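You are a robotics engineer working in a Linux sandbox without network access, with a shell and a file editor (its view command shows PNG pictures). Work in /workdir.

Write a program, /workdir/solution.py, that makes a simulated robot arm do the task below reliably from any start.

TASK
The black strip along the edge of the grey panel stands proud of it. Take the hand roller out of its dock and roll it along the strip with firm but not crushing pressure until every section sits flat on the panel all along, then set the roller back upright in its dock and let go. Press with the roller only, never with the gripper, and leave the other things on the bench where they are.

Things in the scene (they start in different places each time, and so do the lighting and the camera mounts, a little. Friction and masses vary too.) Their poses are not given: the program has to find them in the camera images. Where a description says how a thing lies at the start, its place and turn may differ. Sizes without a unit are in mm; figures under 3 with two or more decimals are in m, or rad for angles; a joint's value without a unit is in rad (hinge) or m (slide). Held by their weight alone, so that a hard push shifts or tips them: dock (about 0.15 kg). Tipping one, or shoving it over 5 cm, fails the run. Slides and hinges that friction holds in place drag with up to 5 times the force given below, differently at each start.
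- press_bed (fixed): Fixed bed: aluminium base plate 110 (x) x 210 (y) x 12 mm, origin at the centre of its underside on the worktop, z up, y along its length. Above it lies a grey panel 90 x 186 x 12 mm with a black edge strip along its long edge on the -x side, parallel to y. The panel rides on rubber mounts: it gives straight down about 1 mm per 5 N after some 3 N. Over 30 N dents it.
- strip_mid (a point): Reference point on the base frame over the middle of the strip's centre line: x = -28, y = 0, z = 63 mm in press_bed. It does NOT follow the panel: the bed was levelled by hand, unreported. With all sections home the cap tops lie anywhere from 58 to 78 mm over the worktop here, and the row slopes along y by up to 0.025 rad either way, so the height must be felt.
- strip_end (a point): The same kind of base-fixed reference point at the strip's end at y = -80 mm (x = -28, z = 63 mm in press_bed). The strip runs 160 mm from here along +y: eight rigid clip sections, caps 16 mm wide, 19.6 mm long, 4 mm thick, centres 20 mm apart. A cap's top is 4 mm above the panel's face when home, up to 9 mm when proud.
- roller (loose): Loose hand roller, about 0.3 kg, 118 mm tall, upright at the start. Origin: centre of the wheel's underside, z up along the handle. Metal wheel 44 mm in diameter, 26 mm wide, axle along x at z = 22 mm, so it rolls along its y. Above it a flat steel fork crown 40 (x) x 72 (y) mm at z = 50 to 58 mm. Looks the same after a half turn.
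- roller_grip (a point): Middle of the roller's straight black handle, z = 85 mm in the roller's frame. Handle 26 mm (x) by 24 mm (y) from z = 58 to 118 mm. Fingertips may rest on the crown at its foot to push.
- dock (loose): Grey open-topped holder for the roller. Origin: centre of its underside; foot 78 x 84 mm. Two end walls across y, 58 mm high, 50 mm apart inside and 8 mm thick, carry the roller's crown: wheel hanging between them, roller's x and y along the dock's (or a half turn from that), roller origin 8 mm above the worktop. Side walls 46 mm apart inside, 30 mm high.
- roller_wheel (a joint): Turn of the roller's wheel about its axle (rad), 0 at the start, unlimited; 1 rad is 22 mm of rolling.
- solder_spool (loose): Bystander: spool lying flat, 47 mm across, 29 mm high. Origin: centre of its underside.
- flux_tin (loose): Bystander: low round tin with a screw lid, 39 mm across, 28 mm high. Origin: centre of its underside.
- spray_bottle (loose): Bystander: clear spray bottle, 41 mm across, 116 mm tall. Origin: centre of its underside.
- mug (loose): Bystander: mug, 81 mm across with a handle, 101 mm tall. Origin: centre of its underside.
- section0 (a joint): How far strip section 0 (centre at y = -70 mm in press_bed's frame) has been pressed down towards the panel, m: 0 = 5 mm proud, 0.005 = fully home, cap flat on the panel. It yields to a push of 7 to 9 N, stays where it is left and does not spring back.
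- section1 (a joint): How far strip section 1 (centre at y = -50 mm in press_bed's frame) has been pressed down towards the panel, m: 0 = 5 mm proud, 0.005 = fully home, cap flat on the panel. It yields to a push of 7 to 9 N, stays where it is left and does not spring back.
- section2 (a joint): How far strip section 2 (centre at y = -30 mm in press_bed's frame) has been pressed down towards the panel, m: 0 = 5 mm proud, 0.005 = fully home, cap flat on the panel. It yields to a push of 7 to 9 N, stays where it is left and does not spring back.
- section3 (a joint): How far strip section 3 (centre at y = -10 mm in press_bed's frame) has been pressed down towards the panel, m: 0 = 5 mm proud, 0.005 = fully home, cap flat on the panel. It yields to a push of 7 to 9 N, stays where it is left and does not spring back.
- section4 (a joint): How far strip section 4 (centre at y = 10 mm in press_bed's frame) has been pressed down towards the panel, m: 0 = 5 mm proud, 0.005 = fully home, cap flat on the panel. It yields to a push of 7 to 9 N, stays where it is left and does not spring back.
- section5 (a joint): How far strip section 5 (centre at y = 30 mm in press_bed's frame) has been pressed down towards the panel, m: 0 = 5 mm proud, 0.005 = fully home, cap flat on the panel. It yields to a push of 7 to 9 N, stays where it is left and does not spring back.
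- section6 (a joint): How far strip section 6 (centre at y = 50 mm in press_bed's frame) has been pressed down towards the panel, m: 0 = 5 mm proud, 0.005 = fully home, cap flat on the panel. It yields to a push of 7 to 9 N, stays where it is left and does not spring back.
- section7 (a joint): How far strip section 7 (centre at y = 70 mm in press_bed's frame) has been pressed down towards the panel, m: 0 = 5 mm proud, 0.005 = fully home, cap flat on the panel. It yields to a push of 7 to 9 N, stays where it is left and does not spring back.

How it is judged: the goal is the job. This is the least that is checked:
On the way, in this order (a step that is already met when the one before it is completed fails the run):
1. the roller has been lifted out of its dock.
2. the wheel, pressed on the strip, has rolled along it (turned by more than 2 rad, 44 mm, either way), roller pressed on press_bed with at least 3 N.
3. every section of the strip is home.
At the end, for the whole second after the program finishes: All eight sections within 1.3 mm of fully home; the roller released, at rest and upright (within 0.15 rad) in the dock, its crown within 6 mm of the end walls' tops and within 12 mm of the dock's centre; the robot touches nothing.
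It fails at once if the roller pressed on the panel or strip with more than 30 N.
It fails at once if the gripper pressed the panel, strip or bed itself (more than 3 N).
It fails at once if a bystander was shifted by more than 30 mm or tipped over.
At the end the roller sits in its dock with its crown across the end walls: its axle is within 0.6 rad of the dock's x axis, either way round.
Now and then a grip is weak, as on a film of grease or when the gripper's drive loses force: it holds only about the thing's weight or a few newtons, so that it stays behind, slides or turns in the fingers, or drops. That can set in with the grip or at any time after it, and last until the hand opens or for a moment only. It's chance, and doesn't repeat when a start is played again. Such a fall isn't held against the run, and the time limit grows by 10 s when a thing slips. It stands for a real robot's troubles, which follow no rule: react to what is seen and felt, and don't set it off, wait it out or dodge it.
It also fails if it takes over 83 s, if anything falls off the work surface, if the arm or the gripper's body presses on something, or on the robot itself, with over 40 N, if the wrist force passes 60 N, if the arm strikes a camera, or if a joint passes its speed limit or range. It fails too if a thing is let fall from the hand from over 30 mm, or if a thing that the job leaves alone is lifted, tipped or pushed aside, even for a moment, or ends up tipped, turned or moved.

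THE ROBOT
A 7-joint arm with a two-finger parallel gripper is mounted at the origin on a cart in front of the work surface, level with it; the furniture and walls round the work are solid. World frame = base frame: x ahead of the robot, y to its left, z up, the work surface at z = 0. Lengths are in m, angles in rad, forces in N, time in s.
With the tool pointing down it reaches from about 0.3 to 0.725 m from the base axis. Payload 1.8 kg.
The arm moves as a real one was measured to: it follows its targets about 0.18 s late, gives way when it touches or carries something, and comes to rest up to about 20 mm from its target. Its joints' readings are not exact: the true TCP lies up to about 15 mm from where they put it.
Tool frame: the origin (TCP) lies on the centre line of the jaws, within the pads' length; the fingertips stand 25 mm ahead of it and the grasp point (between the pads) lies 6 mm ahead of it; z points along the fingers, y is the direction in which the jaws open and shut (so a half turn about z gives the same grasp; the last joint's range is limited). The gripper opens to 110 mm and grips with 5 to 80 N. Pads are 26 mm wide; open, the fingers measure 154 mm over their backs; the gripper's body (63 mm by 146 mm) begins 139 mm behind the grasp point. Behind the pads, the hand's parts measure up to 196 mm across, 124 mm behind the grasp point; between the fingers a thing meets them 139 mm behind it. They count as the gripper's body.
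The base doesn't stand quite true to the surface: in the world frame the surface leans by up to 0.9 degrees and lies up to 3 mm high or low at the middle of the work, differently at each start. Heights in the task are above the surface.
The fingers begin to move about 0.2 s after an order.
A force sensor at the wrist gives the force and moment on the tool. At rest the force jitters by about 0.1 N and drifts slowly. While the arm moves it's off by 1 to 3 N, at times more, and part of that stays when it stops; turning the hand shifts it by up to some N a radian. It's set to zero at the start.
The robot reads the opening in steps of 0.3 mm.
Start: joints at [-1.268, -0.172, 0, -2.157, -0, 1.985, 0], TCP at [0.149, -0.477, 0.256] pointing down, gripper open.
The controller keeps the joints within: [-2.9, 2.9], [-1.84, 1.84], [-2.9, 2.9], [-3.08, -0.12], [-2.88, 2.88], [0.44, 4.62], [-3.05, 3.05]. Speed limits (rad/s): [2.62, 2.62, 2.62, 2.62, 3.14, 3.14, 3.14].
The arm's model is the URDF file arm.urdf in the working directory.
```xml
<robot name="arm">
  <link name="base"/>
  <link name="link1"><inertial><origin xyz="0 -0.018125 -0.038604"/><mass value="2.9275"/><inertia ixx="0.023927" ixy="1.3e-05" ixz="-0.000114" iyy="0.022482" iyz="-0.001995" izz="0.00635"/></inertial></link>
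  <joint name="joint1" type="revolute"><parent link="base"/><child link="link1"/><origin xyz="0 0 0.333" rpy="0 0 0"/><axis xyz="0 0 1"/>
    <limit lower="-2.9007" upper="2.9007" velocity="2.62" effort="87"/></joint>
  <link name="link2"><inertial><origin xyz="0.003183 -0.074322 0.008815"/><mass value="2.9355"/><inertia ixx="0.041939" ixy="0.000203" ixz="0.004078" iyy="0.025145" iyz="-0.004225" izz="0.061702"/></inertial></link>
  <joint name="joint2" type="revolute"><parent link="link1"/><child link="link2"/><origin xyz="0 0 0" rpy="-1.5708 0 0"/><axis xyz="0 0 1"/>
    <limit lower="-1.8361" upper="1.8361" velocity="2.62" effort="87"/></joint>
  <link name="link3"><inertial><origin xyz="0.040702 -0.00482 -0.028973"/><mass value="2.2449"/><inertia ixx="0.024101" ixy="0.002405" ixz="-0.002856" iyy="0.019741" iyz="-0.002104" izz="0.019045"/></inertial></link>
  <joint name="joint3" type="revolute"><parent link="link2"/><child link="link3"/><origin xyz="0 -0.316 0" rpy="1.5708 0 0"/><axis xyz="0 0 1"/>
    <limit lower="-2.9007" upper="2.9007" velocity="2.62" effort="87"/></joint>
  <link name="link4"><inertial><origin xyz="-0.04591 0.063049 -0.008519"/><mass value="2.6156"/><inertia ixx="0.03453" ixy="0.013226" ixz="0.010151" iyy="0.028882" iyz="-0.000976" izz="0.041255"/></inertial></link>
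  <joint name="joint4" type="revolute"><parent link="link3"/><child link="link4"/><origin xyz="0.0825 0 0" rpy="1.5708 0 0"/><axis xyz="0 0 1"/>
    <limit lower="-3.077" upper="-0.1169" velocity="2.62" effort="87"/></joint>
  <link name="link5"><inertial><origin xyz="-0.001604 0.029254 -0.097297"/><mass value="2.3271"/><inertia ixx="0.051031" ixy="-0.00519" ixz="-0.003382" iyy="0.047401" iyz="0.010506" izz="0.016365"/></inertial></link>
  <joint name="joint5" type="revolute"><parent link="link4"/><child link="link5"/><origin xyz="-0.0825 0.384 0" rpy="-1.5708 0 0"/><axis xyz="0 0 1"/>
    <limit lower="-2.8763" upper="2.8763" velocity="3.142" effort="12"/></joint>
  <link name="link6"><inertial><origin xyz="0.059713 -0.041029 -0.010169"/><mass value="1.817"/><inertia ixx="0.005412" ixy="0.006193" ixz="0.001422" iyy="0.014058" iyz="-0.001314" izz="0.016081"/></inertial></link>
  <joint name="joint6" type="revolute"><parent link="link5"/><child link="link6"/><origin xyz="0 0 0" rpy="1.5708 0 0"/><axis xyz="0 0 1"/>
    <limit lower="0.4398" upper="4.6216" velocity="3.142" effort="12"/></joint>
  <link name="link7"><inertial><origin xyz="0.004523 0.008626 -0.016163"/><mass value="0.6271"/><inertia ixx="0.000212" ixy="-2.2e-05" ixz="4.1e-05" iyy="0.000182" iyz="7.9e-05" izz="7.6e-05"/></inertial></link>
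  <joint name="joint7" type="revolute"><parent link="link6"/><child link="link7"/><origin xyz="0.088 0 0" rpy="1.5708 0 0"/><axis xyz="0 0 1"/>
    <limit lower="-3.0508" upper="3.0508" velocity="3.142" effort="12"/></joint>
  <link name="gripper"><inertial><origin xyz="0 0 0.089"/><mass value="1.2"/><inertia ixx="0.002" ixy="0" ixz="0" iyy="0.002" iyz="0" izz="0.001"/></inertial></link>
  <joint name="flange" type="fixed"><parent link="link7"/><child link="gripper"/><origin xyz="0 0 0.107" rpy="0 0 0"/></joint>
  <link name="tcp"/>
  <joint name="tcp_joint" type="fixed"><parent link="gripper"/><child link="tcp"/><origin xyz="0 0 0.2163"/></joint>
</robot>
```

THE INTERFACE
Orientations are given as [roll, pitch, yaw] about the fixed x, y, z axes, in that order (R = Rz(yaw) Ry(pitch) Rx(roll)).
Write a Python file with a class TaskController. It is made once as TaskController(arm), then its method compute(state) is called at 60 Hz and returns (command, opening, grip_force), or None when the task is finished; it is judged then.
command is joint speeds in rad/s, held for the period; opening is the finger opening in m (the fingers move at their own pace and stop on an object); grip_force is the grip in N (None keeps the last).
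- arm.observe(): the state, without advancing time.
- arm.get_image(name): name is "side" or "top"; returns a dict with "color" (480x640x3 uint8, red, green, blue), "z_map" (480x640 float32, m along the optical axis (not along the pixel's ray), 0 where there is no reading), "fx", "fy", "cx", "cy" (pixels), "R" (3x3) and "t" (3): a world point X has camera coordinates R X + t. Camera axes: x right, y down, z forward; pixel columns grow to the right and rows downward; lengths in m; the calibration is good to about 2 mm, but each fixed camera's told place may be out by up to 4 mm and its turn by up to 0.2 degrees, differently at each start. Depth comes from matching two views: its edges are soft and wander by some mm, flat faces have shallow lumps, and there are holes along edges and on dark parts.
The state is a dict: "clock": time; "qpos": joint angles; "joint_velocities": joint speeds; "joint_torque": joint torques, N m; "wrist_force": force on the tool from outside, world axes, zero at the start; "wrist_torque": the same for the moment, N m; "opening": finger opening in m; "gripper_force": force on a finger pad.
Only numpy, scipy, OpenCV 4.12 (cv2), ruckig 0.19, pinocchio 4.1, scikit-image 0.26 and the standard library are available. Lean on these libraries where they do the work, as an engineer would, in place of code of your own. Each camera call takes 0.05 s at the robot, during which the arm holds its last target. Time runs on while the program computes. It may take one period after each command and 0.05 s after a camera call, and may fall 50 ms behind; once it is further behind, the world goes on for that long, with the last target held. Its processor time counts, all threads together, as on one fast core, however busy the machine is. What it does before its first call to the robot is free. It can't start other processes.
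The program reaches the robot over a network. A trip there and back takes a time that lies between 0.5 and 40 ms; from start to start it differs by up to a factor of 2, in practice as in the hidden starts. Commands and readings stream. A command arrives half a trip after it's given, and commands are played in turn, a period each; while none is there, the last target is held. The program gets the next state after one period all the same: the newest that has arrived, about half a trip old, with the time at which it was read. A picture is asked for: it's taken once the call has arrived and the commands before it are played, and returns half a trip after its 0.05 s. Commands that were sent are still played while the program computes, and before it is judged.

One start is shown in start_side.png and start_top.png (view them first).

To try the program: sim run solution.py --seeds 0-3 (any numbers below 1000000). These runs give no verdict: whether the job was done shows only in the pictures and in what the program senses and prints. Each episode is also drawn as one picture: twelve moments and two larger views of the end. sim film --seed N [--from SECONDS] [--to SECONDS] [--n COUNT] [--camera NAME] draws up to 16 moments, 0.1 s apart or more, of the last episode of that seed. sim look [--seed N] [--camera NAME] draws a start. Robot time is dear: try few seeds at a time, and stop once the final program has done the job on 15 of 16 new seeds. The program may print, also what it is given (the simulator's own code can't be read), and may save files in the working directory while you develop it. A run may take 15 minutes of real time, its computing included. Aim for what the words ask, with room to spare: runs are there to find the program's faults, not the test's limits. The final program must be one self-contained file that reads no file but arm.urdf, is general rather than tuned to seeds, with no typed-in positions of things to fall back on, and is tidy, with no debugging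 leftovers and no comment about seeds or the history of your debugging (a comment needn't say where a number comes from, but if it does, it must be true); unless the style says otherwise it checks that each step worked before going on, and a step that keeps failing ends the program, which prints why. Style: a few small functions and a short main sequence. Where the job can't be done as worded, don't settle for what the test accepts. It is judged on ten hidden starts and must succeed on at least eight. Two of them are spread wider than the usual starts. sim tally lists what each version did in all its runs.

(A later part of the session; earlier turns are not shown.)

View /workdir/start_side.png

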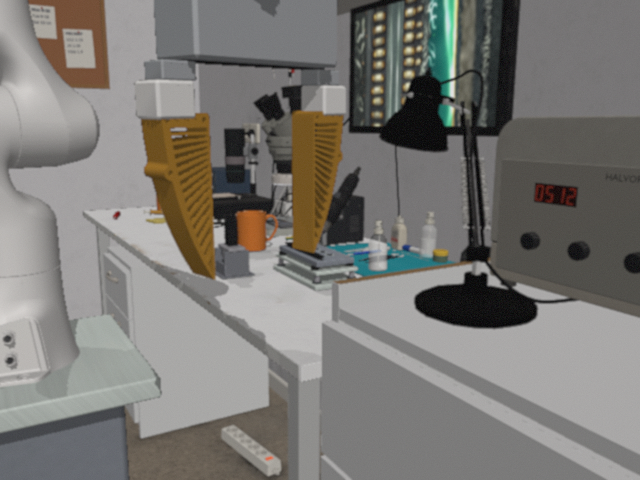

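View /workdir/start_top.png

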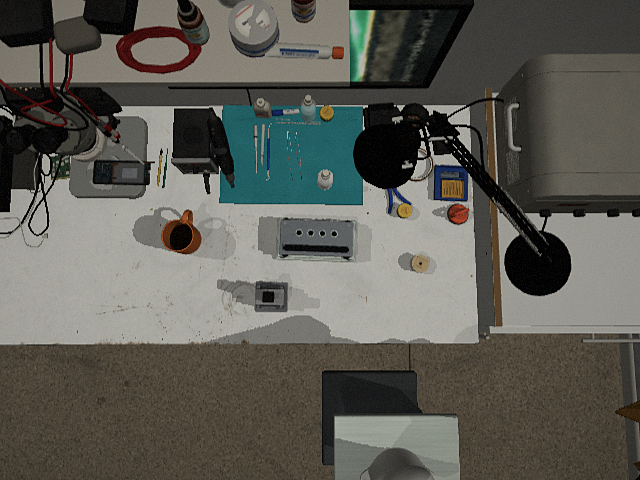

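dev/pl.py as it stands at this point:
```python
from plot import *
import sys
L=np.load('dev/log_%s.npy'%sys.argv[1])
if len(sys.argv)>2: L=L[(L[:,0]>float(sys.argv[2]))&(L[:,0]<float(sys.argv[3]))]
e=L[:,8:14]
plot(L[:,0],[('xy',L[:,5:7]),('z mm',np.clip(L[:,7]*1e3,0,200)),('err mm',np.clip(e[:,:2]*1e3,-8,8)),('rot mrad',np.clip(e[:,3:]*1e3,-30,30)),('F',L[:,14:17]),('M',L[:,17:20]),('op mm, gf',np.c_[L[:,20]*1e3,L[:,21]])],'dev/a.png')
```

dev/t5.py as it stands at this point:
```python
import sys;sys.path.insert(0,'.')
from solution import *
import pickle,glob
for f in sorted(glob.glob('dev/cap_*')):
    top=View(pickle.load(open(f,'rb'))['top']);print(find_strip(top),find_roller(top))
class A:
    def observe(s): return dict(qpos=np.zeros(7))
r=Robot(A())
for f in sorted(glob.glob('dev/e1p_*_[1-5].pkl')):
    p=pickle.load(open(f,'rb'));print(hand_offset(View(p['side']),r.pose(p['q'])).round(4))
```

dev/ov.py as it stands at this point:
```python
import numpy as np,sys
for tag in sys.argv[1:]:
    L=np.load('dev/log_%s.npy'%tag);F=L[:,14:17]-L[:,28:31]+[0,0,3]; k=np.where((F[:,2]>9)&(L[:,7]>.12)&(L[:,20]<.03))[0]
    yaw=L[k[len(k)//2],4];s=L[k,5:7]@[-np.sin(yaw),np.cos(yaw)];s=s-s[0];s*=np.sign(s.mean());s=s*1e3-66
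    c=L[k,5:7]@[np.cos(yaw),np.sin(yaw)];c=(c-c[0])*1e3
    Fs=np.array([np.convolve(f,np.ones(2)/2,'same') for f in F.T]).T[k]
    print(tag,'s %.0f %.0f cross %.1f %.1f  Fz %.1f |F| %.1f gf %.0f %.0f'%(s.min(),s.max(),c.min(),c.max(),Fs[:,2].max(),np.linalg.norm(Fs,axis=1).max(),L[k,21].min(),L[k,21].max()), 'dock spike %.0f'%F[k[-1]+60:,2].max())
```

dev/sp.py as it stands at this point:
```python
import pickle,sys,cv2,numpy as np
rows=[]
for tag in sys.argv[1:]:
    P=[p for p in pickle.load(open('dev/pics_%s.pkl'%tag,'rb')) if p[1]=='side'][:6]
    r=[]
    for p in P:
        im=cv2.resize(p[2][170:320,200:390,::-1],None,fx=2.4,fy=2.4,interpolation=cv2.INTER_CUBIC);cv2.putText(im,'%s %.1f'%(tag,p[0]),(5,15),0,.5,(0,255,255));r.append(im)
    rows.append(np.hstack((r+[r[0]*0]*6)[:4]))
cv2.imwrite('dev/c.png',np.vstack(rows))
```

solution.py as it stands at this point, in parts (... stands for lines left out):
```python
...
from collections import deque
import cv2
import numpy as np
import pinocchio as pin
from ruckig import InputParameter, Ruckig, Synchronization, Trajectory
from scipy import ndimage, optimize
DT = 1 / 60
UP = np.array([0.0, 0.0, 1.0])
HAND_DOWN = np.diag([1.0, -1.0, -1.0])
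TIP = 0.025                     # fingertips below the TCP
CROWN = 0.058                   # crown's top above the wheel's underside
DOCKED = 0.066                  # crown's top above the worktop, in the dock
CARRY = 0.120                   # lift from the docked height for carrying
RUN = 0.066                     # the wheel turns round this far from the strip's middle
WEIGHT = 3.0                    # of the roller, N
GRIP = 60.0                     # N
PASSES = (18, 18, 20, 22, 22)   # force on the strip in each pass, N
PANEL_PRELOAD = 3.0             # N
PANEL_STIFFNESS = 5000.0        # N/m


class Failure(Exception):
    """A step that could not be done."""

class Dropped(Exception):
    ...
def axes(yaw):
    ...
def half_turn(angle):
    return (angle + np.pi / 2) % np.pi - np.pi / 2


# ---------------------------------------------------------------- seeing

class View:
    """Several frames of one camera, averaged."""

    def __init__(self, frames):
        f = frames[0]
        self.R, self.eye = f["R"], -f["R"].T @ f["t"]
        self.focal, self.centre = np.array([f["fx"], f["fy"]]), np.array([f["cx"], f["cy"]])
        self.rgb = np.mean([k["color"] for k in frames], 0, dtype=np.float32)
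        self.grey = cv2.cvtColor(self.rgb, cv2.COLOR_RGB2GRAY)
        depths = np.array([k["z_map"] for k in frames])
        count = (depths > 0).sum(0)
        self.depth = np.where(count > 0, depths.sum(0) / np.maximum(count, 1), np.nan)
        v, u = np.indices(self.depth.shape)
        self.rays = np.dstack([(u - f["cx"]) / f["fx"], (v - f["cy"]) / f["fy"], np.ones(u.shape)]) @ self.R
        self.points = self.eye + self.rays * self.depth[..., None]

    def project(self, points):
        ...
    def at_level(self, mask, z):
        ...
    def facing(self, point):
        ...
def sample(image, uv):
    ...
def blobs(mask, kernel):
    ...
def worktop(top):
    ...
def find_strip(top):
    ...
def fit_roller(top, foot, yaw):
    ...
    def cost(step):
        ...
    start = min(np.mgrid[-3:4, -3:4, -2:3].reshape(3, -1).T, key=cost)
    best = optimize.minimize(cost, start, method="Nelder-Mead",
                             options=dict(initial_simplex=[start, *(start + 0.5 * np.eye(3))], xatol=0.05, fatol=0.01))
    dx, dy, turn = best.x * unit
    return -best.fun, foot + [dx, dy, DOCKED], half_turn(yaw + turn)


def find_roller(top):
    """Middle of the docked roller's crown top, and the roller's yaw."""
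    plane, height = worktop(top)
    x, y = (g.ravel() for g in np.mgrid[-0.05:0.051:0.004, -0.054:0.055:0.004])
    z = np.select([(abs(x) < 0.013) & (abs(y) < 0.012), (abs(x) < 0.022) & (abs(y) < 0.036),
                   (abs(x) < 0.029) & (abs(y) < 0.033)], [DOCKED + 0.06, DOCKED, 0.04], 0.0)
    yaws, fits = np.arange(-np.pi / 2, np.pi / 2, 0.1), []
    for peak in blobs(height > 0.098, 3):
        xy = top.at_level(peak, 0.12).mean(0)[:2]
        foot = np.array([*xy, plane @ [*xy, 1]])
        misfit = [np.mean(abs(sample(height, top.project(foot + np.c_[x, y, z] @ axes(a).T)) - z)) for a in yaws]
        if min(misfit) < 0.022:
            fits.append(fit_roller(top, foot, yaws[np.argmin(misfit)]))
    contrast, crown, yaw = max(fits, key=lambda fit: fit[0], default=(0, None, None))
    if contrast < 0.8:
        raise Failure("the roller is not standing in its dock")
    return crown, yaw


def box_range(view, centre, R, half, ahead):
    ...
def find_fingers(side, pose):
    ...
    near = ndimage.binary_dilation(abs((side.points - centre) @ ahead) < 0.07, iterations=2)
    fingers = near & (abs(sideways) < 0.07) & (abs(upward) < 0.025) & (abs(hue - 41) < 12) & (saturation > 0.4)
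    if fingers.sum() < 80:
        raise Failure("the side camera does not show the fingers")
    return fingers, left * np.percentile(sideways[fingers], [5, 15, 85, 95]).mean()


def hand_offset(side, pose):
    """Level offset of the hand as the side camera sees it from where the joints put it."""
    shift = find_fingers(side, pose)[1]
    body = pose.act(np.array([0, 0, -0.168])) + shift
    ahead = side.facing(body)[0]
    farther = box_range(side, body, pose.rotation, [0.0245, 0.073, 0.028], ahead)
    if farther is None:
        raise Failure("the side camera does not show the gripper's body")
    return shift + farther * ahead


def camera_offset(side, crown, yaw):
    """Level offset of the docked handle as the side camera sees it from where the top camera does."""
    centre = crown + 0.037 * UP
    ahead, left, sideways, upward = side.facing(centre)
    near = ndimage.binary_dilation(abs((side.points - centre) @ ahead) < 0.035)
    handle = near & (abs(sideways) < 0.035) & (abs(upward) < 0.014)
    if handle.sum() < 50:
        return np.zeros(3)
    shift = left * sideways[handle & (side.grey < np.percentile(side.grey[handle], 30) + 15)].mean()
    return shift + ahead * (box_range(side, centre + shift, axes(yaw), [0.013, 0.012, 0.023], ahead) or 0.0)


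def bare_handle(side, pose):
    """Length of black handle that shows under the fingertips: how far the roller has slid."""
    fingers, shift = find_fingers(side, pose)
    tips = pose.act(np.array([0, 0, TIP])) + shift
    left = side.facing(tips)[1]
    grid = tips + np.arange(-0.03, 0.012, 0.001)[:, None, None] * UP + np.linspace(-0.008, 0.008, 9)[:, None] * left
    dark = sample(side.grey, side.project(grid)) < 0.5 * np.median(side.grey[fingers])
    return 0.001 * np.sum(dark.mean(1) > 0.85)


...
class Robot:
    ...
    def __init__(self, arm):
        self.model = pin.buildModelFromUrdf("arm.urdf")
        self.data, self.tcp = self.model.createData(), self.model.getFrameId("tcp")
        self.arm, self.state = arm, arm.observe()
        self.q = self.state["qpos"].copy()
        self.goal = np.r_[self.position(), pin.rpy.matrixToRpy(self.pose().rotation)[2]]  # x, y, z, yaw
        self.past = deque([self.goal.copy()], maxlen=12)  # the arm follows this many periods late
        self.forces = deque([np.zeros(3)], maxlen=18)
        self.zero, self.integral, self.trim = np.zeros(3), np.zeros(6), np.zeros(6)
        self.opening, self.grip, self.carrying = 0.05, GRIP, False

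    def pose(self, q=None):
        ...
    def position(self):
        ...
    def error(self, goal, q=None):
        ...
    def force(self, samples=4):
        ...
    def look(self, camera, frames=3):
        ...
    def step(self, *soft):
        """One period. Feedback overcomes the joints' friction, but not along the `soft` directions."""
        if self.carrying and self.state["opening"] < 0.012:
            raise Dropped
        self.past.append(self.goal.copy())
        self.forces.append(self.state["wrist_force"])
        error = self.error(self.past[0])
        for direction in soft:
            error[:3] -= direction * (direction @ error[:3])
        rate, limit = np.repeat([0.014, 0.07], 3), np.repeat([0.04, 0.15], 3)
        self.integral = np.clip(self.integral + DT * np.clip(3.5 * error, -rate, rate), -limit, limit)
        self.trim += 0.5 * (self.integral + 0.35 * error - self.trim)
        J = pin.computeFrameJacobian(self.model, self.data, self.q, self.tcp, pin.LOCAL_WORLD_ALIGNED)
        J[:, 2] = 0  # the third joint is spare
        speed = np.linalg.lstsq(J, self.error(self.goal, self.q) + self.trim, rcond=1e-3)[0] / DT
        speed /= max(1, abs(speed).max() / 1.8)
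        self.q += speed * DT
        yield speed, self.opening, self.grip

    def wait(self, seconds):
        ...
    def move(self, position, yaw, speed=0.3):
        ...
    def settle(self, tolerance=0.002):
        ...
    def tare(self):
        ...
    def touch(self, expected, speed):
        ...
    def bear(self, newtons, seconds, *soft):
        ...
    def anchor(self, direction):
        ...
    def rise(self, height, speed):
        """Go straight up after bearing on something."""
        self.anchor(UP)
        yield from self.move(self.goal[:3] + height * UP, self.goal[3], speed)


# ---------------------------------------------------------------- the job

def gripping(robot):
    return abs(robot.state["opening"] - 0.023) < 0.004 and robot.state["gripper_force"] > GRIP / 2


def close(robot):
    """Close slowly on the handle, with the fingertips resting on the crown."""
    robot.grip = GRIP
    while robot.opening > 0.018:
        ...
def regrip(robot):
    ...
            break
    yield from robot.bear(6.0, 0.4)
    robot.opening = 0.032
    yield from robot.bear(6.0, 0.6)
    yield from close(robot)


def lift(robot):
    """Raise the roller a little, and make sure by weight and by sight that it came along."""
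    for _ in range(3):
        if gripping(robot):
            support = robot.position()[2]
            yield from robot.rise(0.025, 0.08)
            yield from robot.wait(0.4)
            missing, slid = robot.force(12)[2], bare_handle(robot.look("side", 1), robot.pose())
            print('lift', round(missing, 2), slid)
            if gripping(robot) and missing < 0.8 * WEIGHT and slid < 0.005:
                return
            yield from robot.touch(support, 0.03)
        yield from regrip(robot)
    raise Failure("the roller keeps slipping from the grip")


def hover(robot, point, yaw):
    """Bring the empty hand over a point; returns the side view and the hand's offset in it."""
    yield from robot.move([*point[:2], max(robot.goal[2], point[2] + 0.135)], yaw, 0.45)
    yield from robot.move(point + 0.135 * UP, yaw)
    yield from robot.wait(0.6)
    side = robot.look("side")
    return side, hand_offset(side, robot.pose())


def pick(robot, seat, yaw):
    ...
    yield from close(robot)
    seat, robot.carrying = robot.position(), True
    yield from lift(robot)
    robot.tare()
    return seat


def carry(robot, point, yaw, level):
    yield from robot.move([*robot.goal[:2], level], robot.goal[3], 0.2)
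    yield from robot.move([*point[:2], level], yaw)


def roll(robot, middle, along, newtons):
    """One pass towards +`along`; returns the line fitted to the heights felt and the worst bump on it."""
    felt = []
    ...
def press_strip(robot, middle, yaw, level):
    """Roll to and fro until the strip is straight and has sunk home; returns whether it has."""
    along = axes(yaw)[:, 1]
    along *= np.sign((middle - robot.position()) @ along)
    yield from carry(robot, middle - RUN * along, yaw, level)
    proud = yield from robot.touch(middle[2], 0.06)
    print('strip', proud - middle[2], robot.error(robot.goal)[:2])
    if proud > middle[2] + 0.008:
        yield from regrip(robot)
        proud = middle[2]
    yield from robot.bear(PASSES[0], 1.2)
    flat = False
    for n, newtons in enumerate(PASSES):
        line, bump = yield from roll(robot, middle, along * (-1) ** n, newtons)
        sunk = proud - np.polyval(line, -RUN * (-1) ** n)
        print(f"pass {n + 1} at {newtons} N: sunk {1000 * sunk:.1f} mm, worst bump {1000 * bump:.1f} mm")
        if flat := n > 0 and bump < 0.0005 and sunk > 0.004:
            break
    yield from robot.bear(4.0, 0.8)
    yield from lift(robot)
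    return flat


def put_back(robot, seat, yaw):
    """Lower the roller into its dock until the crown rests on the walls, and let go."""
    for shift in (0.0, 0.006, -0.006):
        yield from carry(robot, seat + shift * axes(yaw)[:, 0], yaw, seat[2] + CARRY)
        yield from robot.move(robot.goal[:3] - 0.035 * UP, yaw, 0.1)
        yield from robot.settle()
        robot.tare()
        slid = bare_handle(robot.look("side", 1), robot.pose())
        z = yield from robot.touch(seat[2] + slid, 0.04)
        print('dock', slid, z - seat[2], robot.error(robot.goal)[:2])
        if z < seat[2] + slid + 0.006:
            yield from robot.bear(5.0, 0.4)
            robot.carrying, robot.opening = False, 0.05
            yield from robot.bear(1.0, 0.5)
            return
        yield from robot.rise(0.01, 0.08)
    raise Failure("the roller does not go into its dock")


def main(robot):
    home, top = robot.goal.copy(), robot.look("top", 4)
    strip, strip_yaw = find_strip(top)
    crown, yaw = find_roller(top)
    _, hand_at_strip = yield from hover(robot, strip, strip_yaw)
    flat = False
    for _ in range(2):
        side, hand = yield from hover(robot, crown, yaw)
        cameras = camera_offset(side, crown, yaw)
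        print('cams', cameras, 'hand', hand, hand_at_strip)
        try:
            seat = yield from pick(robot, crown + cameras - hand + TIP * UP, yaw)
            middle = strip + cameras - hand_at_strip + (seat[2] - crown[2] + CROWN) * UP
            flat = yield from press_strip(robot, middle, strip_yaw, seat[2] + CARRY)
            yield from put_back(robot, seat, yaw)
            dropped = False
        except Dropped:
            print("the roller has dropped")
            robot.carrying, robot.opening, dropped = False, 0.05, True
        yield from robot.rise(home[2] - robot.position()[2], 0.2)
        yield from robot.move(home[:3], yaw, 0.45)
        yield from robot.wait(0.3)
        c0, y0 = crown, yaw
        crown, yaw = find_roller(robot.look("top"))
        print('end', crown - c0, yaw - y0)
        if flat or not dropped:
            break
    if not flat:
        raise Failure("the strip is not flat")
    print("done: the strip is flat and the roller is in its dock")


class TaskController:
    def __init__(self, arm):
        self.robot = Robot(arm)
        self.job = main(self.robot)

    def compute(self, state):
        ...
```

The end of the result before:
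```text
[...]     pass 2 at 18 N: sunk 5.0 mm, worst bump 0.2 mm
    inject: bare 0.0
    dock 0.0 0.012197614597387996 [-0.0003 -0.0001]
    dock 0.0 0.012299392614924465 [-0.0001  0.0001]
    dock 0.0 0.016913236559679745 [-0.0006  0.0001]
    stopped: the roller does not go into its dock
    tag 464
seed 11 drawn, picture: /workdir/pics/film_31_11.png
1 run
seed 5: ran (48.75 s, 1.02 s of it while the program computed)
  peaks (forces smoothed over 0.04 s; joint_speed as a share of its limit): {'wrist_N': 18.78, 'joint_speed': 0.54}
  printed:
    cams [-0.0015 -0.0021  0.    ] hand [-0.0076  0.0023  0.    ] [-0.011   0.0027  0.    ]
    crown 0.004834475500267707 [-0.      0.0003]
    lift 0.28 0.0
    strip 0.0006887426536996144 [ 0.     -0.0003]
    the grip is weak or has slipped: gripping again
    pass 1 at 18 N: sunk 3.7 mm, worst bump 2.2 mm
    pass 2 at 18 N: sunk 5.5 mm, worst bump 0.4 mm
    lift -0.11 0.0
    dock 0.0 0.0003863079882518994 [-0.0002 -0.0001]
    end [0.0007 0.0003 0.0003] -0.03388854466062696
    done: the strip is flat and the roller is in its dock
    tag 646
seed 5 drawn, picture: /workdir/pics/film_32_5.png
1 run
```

```bash
cd /workdir; cat > dev/t6.py <<'E'
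import sys;sys.path.insert(0,'.')
import pickle,cv2,numpy as np
rows=[]
for tag in sys.argv[1:]:
    P=[p for p in pickle.load(open('dev/pics_%s.pkl'%tag,'rb')) if p[1]=='side'][2:7]
    r=[]
    for p in P:
        im=cv2.resize(p[2][180:310,260:350,::-1],None,fx=4,fy=4,interpolation=cv2.INTER_NEAREST);cv2.putText(im,'%s %.1f'%(tag,p[0]),(5,15),0,.5,(0,255,255));r.append(im)
    rows.append(np.hstack((r+[r[0]*0]*6)[:5]))
cv2.imwrite('dev/c.png',np.vstack(rows))
P=[p for p in pickle.load(open('dev/pics_464.pkl','rb')) if p[1]=='side'][2]
np.set_printoptions(linewidth=250,threshold=99999);print(cv2.cvtColor(P[2],cv2.COLOR_RGB2GRAY)[230:300:2,305:345])
E
python dev/t6.py 464 217; python dev/pl.py 464 12 46
```

View /workdir/dev/c.png

View /workdir/dev/a.png

```text
[[ 99  90  83  91 102 101  96  94  89  88  91  96 102 101 104 105 103 104 100 101 102 100 103 103  92  75  61  50  51  51  53  55  54  52  50  48  49  54  60  67]
 [102  94  90  95 102 105 100  94  91  89  89 100 102 103 100 101 102 103  99 102 102 102 102 103  94  84  75  71  64  57  55  52  51  49  51  54  51  58  55  55]
 [116  99  90  95 102 102  96  93  90  88  93 101 104 103 102 100 102 100 101 100 105 102 101 102  97  84  81  78  76  73  66  60  55  52  51  58  57  55  58  54]
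 [117 104  92  95 101 105  95  94  91  90  93 101 102 103 101 101 101 101 104 102 102 103 104 100  95  87  81  78  75  71  65  56  54  54  56  56  55  55  59  55]
 [120 100  93  98 104 101  97  94  90  94  98 100 101  98 102 102 102 103  99 103 103 102 101 100  91  82  81  76  69  63  53  55  57  56  58  55  56  58  54  56]
 [121 102  93  96 103 102  93  93  93  92  98 102 102 102 102 103 101 102 103 102 102 102 101  95  84  78  72  71  61  55  56  55  55  54  57  54  59  57  58  58]
 [119  99  93  97  96  85  92  94  92  92  98 101 101 102 100 101 102 103 101 102 100 103 109 104  86  74  71  59  54  57  56  55  58  58  55  57  57  56  57  56]
 [131 108  98 100  95  87  89  94  92  96 102 102 101 102  99  98 101 100 100 101 100 103 110 117 108  98  81  63  57  55  57  58  55  55  59  58  57  55  59  57]
 [124 105 100 101  95  88  92  94  93  98 100 101 101 100 103 100 100 102 101 101  97 100 105 112 111 101  79  60  55  56  58  57  58  57  58  57  56  56  61  57]
 [ 97  93  95 101  96  89  94  95  96  97 101 102 101 102  99 102 100 102 102 102 101 111 117 117 114 102  79  61  51  57  58  58  57  56  57  56  57  57  57  58]
 [162 126 102 104  95  89  91  92  94  98 101 101 100 100  98 102 101 100 100 100 100 103 108 115 114 102  78  58  57  58  55  59  57  56  57  60  57  59  57  56]
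 [140 112 106 100  95  89  96  93  97 100 101 101  98 102  99 101  99  99 101 101 101 100 103 114 114 102  75  60  57  54  53  56  57  58  57  56  54  57  53  59]
 [170 133 105 102  99  95  97  94 101 101 101  98 100 101 101  98 102 102  99 100 108 108 106 109 114 100  78  62  72  76  75  70  66  65  67  76 100 119 126 127]
 [186 146 113 101  95  87  96  97 101 101 100 100  99 100  99 101  97  98 102 101 113 131 133 123 102  87  91 115 149 160 158 143 121 108 107 111 123 137 137 140]
 [164 138 112 104  97  89  94  96  99 101  98 103 100  99  99  99  98 101  99 100 113 130 136 130 114 107 110 112 114 114 115 113 113 109 112 111 108 110 111 111]
 [114 111 106 102  96  89  93 100 102  98 100 100 100  99 101  97 100 100  97 101 107 110 109 111 113 113 110 110 111 109 110 110 111 112 112 111 110 112 110 113]
 [151 152 125 107 100  94  95  97  99  99  98 100  97  99  98 100 100  99  97  91  95 107 112 111 110 109 111 113 112 112 112 111 112 112 114 112 112 112 112 112]
 [136 144 144 137 114  98  97 102 101 100 100  99  99 100 100 102  98  98  94  89  95 109 112 114 111 111 112 112 113 112 111 112 111 112 112 113 110 111 113 111]
 [123 132 153 172 156 116  95  93  94  93  94  91  95  92  94  95  93  91  83  73  88 105 113 110 113 113 113 114 111 111 114 112 113 112 113 112 113 109 111 116]
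 [136 132 132 131 114  82  61  63  63  60  64  62  58  64  62  60  62  58  62  75  95 104 106 105 111 109 111 114 113 109 111 112 112 109 110 112 113 111 113 113]
 [148 151 150 142 116  78  56  53  59  57  55  57  58  57  57  58  57  53  63  91 119 129 117 109 108 103 109 106 112 111 112 112 112 113 113 112 113 112 112 114]
 [147 159 163 162 140  97  62  58  56  59  58  59  60  53  57  58  55  56  65  98 146 181 186 171 155 143 133 119 105 101 105 107 111 109 113 112 112 110 113 114]
 [111 126 137 136 119  95  82  74  69  64  63  66  66  68  65  68  72  69  90 122 152 169 181 190 197 200 197 189 171 155 143 135 118 108 102 104 108 109 113 113]
 [ 80  92 101 102  99  99  98  97  96  93  92  90  95  93  93  92  96 110 132 150 159 162 163 166 174 186 198 201 204 202 199 197 187 174 154 143 133 120 112 109]
 [ 93  94  98 100  99 100  99 102 103 105 106 108 106 106 107 109 115 134 150 158 156 155 153 154 154 156 166 183 198 201 202 201 202 204 202 200 196 187 174 154]
 [136 124 106 106 106 107 117 128 129 132 135 132 134 133 132 132 132 133 135 135 135 134 135 134 133 132 140 163 192 201 200 200 201 202 200 202 203 202 202 202]
 [131 120 108 116 123 118 117 125 128 127 126 125 127 129 126 124 121 124 125 122 123 130 145 157 159 164 166 182 195 202 200 200 200 201 200 202 201 200 201 201]
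 [106 101 104 117 126 121 118 124 129 127 125 126 123 127 126 124 124 123 126 121 115 129 166 196 203 201 202 203 204 204 202 200 201 202 202 201 202 202 202 202]
 [ 95  95 105 118 121 112 113 131 136 137 137 136 137 137 137 135 137 135 135 130 128 143 172 197 205 204 203 202 203 201 201 202 200 200 201 203 201 202 202 200]
 [ 97  97 101 119 126 114 114 127 139 142 144 142 144 144 141 142 142 140 141 136 137 142 166 195 202 203 204 202 202 205 201 200 200 200 201 201 200 202 202 202]
 [ 86  90  99 117 126 116 110 120 135 140 141 138 137 134 134 137 135 135 131 133 129 127 135 160 178 182 182 179 184 190 201 200 201 202 203 204 200 200 201 200]
 [ 84  84  83  90  96  90  86  92  96  97  96  95  93  92  94  94  96  95  92  92  97  96  98 101  99 101  99  98 112 152 191 204 203 197 184 168 152 142 140 140]
 [ 94  97  95  94  95  95  94  94  93  96  95  94  96  95  95  94  96  98  95  94  95  93  95  94  96  95  94  92 107 147 190 204 200 184 151 137 135 132 129 123]
 [ 94  96  96  96  97  97  96  97  97  94  94  95  96  96  95  95  96  92  96  97  95  92  95  95  96  95  91  96 108 150 191 203 199 183 152 137 137 138 140 145]
 [ 96  96  98  93  97  95  95  96  95  95  95  98  95  95  95  97  94  94  95  95  95  93  97  96  97  97  94  96 110 154 194 206 203 183 152 138 136 138 140 152]]
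```

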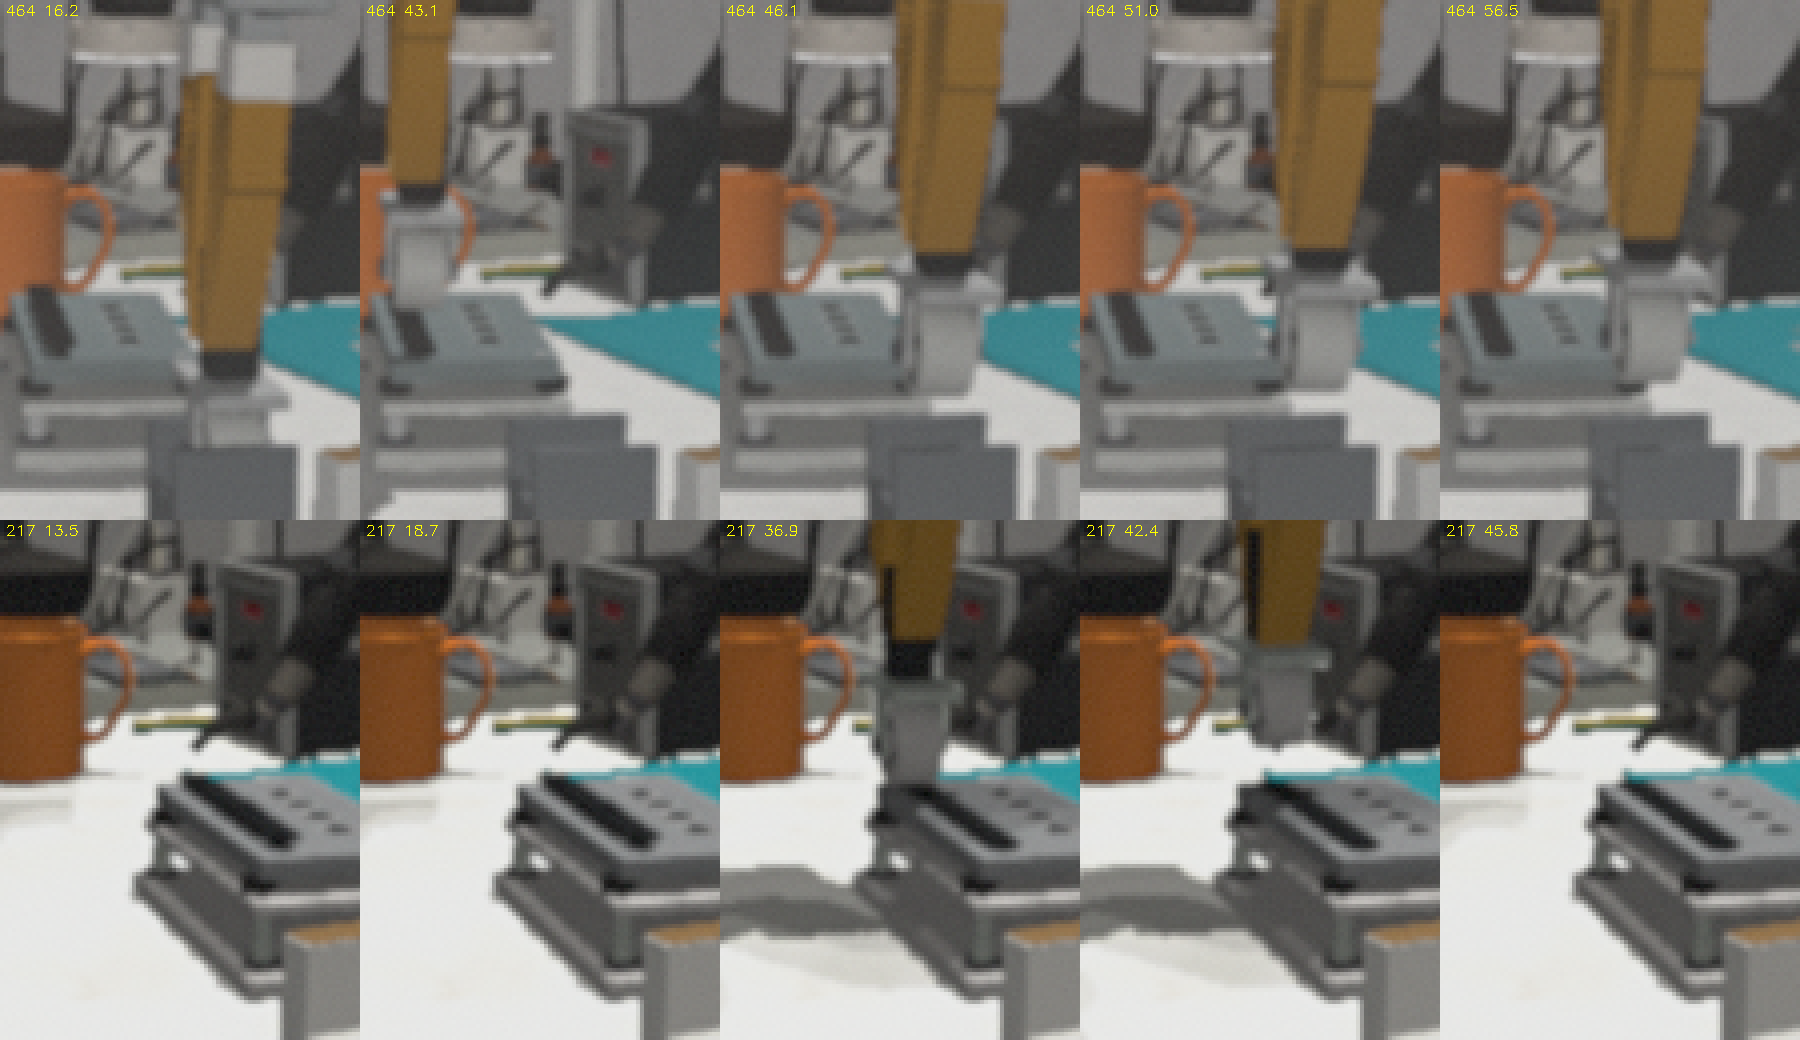

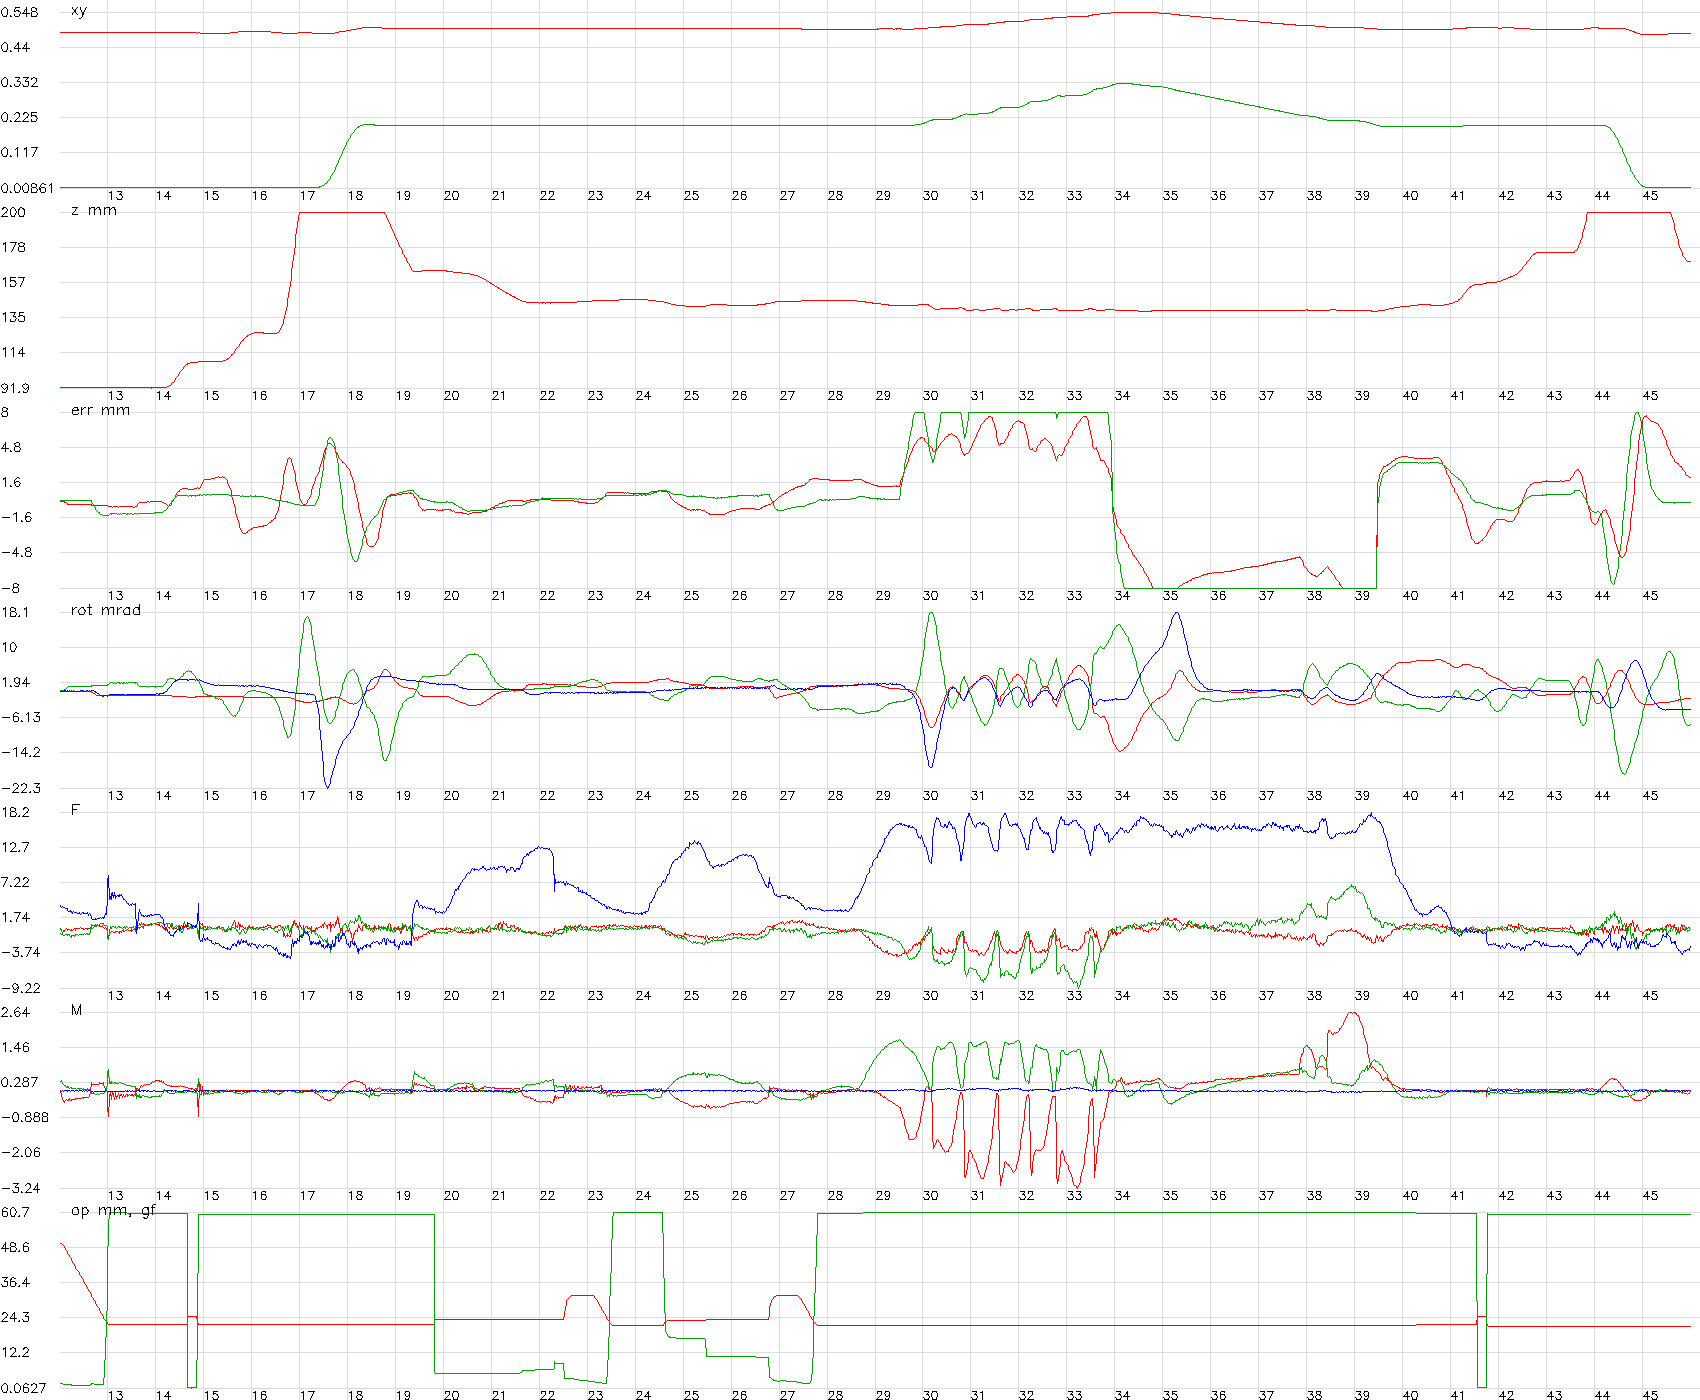

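```bash
cd /workdir; python - <<'E'
import re
s=open('solution.py').read()
def rep(a,b):
    global s
    assert s.count(a)==1,a
    s=s.replace(a,b)
rep('''    """Several frames of one camera, averaged."""''','''    """Several frames of one camera, averaged, with the black level taken off."""''')
rep('''        self.rgb = np.mean([k["color"] for k in frames], 0, dtype=np.float32)
''','''        rgb = np.mean([k["color"] for k in frames], 0, dtype=np.float32)
        self.rgb = np.maximum(rgb - float(np.percentile(rgb[::4, ::4].mean(2), 1)), 0)
''')
rep('''        yield speed, self.opening, self.grip
''','''        fading = self.carrying and self.grip == GRIP and self.state["gripper_force"] < GRIP / 2
        yield speed, self.opening, FULL_GRIP if fading else self.grip
''')
rep("GRIP = 60.0                     # N\n","GRIP = 60.0                     # N\nFULL_GRIP = 80.0                # N, asked for while the grip is felt to fade\n")
a=s.index('def lift(');b=s.index('def hover')
s=s[:a]+'''def lift(robot):
    """Raise the roller a little, and make sure by sight and by weight that it came along."""
    for attempt in range(3):
        if gripping(robot):
            support = robot.position()[2]
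            yield from robot.rise(0.025, 0.08)
            yield from robot.wait(0.4)
            light = attempt == 0 and robot.force(12)[2] > 0.8 * WEIGHT  # the sensor drifts, so it is heeded once
            if not light and bare_handle(robot.look("side", 1), robot.pose()) < 0.005 and gripping(robot):
                return
            yield from robot.touch(support, 0.03)
        yield from regrip(robot)
    raise Failure("the roller keeps slipping from the grip")


'''+s[b:]
a=s.index('def put_back(');b=s.index('class TaskController')
s=s[:a]+'''def put_back(robot, seat, yaw):
    """Lower the roller into its dock until the crown rests on the walls, and let go."""
    for shift in (0.0, 0.006, -0.006):
        yield from carry(robot, seat + shift * axes(yaw)[:, 0], yaw, seat[2] + CARRY)
        yield from robot.move(robot.goal[:3] - 0.035 * UP, yaw, 0.1)
        yield from robot.settle()
        robot.tare()
        if (yield from robot.touch(seat[2], 0.04)) > seat[2] + 0.004:
            yield from regrip(robot)
        if robot.position()[2] <= seat[2] + 0.004:
            yield from robot.bear(5.0, 0.4)
            robot.carrying, robot.opening = False, OPEN
            yield from robot.bear(1.0, 0.5)
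            return
        yield from lift(robot)
    raise Failure("the roller does not go into its dock")


def stand_clear(robot, home):
    """Take the empty hand up and out of the top camera's way."""
    robot.carrying, robot.opening = False, OPEN
    yield from robot.rise(home[2] - robot.position()[2], 0.2)
    yield from robot.move(home, robot.goal[3], 0.45)
    yield from robot.wait(0.3)


def main(robot):
    home, top = robot.position(), robot.look("top", 4)
    strip, strip_yaw = find_strip(top)
    crown, yaw = find_roller(top)
    _, hand_at_strip = yield from hover(robot, strip, strip_yaw)
    flat = None
    for _ in range(2):
        side, hand_at_dock = yield from hover(robot, crown, yaw)
        cameras = camera_offset(side, crown, yaw)
        try:
            seat = yield from pick(robot, crown + cameras - hand_at_dock + TIP * UP, yaw)
            middle = strip + cameras - hand_at_strip + (seat[2] - crown[2] + CROWN) * UP
            flat = yield from press_strip(robot, middle, strip_yaw, seat[2] + CARRY)
            yield from put_back(robot, seat, yaw)
        except Dropped:
            print("the roller has dropped")
        yield from stand_clear(robot, home)
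        crown, yaw = find_roller(robot.look("top"))
        if flat is not None:
            break
    if not flat:
        raise Failure("the strip could not be rolled flat")
    print("done: the strip is flat and the roller is in its dock")


'''+s[b:]
rep("self.opening, self.grip, self.carrying = 0.05,","self.opening, self.grip, self.carrying = OPEN,")
rep("WEIGHT = 3.0 ","OPEN = 0.05                     # jaw opening round the handle\nWEIGHT = 3.0 ")
rep("        proud = middle[2]\n","        proud = np.inf  # no longer known: the regrip pushed on the strip\n")
s=re.sub(r"(?m)^ *print\('.*\n","",s)
rep('def carry(robot, point, yaw, level):\n','def carry(robot, point, yaw, level):\n    """Up to a level, then across to over a point."""\n')
rep('def gripping(robot):\n','def gripping(robot):\n    """Whether the jaws are firmly shut on the handle."""\n')
open('solution.py','w').write(s)
E
cat >> dev/tail.py <<'E'
def _spy(name):
    f=globals()[name]
    def g(*a):
        r=f(*a); print(' ',name,r); return r
    globals()[name]=g
for _k in ('bare_handle','find_roller','camera_offset','hand_offset'): _spy(_k)
E
python dev/t5.py
inj(){ (cat solution.py dev/tail.py; echo "MODE='$1'"; cat dev/inject.py) > dev/inj_$1.py; sim run dev/inj_$1.py --seeds $2; }
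inj C 11;  inj AB 8; python dev/ov.py 464 521
```

```text
(array([0.41865559, 0.2229439 , 0.07691832]), np.float64(-0.027194815415735096)) (array([0.5944404 , 0.32923729, 0.06887012]), np.float64(0.18434830835857707))
(array([0.54907726, 0.12928119, 0.06411478]), np.float64(0.17533359066028176)) (array([0.5602323 , 0.37791006, 0.06961968]), np.float64(-0.386782601952147))
(array([0.51392521, 0.25757096, 0.07958122]), np.float64(0.13416768197365503)) (array([0.46296146, 0.47737278, 0.06724668]), np.float64(-0.07198378262695138))
(array([0.4620395 , 0.13475946, 0.0700531 ]), np.float64(-0.13593808972024202)) (array([0.60556622, 0.37389295, 0.06212681]), np.float64(-0.28575888115557313))
(array([0.48193993, 0.13954898, 0.066678  ]), np.float64(-0.2609568215109177)) (array([0.52257403, 0.38016925, 0.06623286]), np.float64(-0.26100060724167884))
(array([0.5343491 , 0.13458953, 0.05782214]), np.float64(-0.506445151193271)) (array([ 0.43900855, -0.03912614,  0.0601691 ]), np.float64(-0.3715122448976047))
(array([0.52500014, 0.2255424 , 0.07535922]), np.float64(0.28152247216463144)) (array([ 0.47883313, -0.03389588,  0.0720209 ]), np.float64(-0.12579500131556176))
(array([0.48842915, 0.22316542, 0.07395645]), np.float64(-0.3270433167392337)) (array([0.54269397, 0.40995842, 0.07149525]), np.float64(0.2541181736615292))
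[-0.0075  0.0025  0.    ]
[-0.0085  0.0027  0.    ]
[-0.008  0.002  0.   ]
[-0.0054  0.001   0.    ]
[-0.0107  0.003   0.    ]
[-0.0094  0.0084  0.    ]
[-0.0096  0.0112  0.    ]
[-0.0129  0.0051  0.    ]
[-0.0132  0.0043  0.    ]
[-0.009   0.0073  0.    ]
seed 11: ran (53.66 s, 0.56 s of it while the program computed)
  peaks (forces smoothed over 0.04 s; joint_speed as a share of its limit): {'wrist_N': 19.06, 'joint_speed': 0.55}
  printed:
      find_roller (array([0.4753, 0.0133, 0.0641]), np.float64(-0.28244984602523493))
      hand_offset [-0.008   0.0043  0.    ]
      hand_offset [-0.004   0.0067  0.    ]
      camera_offset [ 0.0063  0.0032 -0.    ]
      bare_handle 0.009000000000000001
    inject: bare 0.009000000000000001
    the grip is weak or has slipped: gripping again
    pass 1 at 18 N: sunk inf mm, worst bump 1.4 mm
    pass 2 at 18 N: sunk inf mm, worst bump 0.2 mm
      bare_handle 0.004
    inject: bare 0.004
    the grip is weak or has slipped: gripping again
      find_roller (array([0.477 , 0.0128, 0.0642]), np.float64(-0.29341808093736677))
    done: the strip is flat and the roller is in its dock
    tag 464
seed 11 drawn, picture: /workdir/pics/film_33_11.png
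1 run
seed 8: ran (45.63 s, 0.62 s of it while the program computed)
  peaks (forces smoothed over 0.04 s; joint_speed as a share of its limit): {'wrist_N': 18.92, 'joint_speed': 0.56}
  printed:
      find_roller (array([ 0.5011, -0.1098,  0.0692]), np.float64(-0.09074425043822032))
      hand_offset [-0.0031 -0.0007  0.    ]
      hand_offset [-0.0012  0.0012  0.    ]
      camera_offset [ 0.0038 -0.0038  0.    ]
    the grip is weak or has slipped: gripping again
      bare_handle 0.0
    pass 1 at 18 N: sunk 2.7 mm, worst bump 1.3 mm
    pass 2 at 18 N: sunk 5.4 mm, worst bump 0.2 mm
      bare_handle 0.0
    stopped: nothing was felt under the hand
    tag 521
seed 8 drawn, picture: /workdir/pics/film_34_8.png
1 run
464 s -72 71 cross -3.6 0.0  Fz 20.8 |F| 21.9 gf 3 61 dock spike 17
521 s -71 72 cross -1.4 2.3  Fz 21.1 |F| 21.2 gf 60 61 dock spike 4
```

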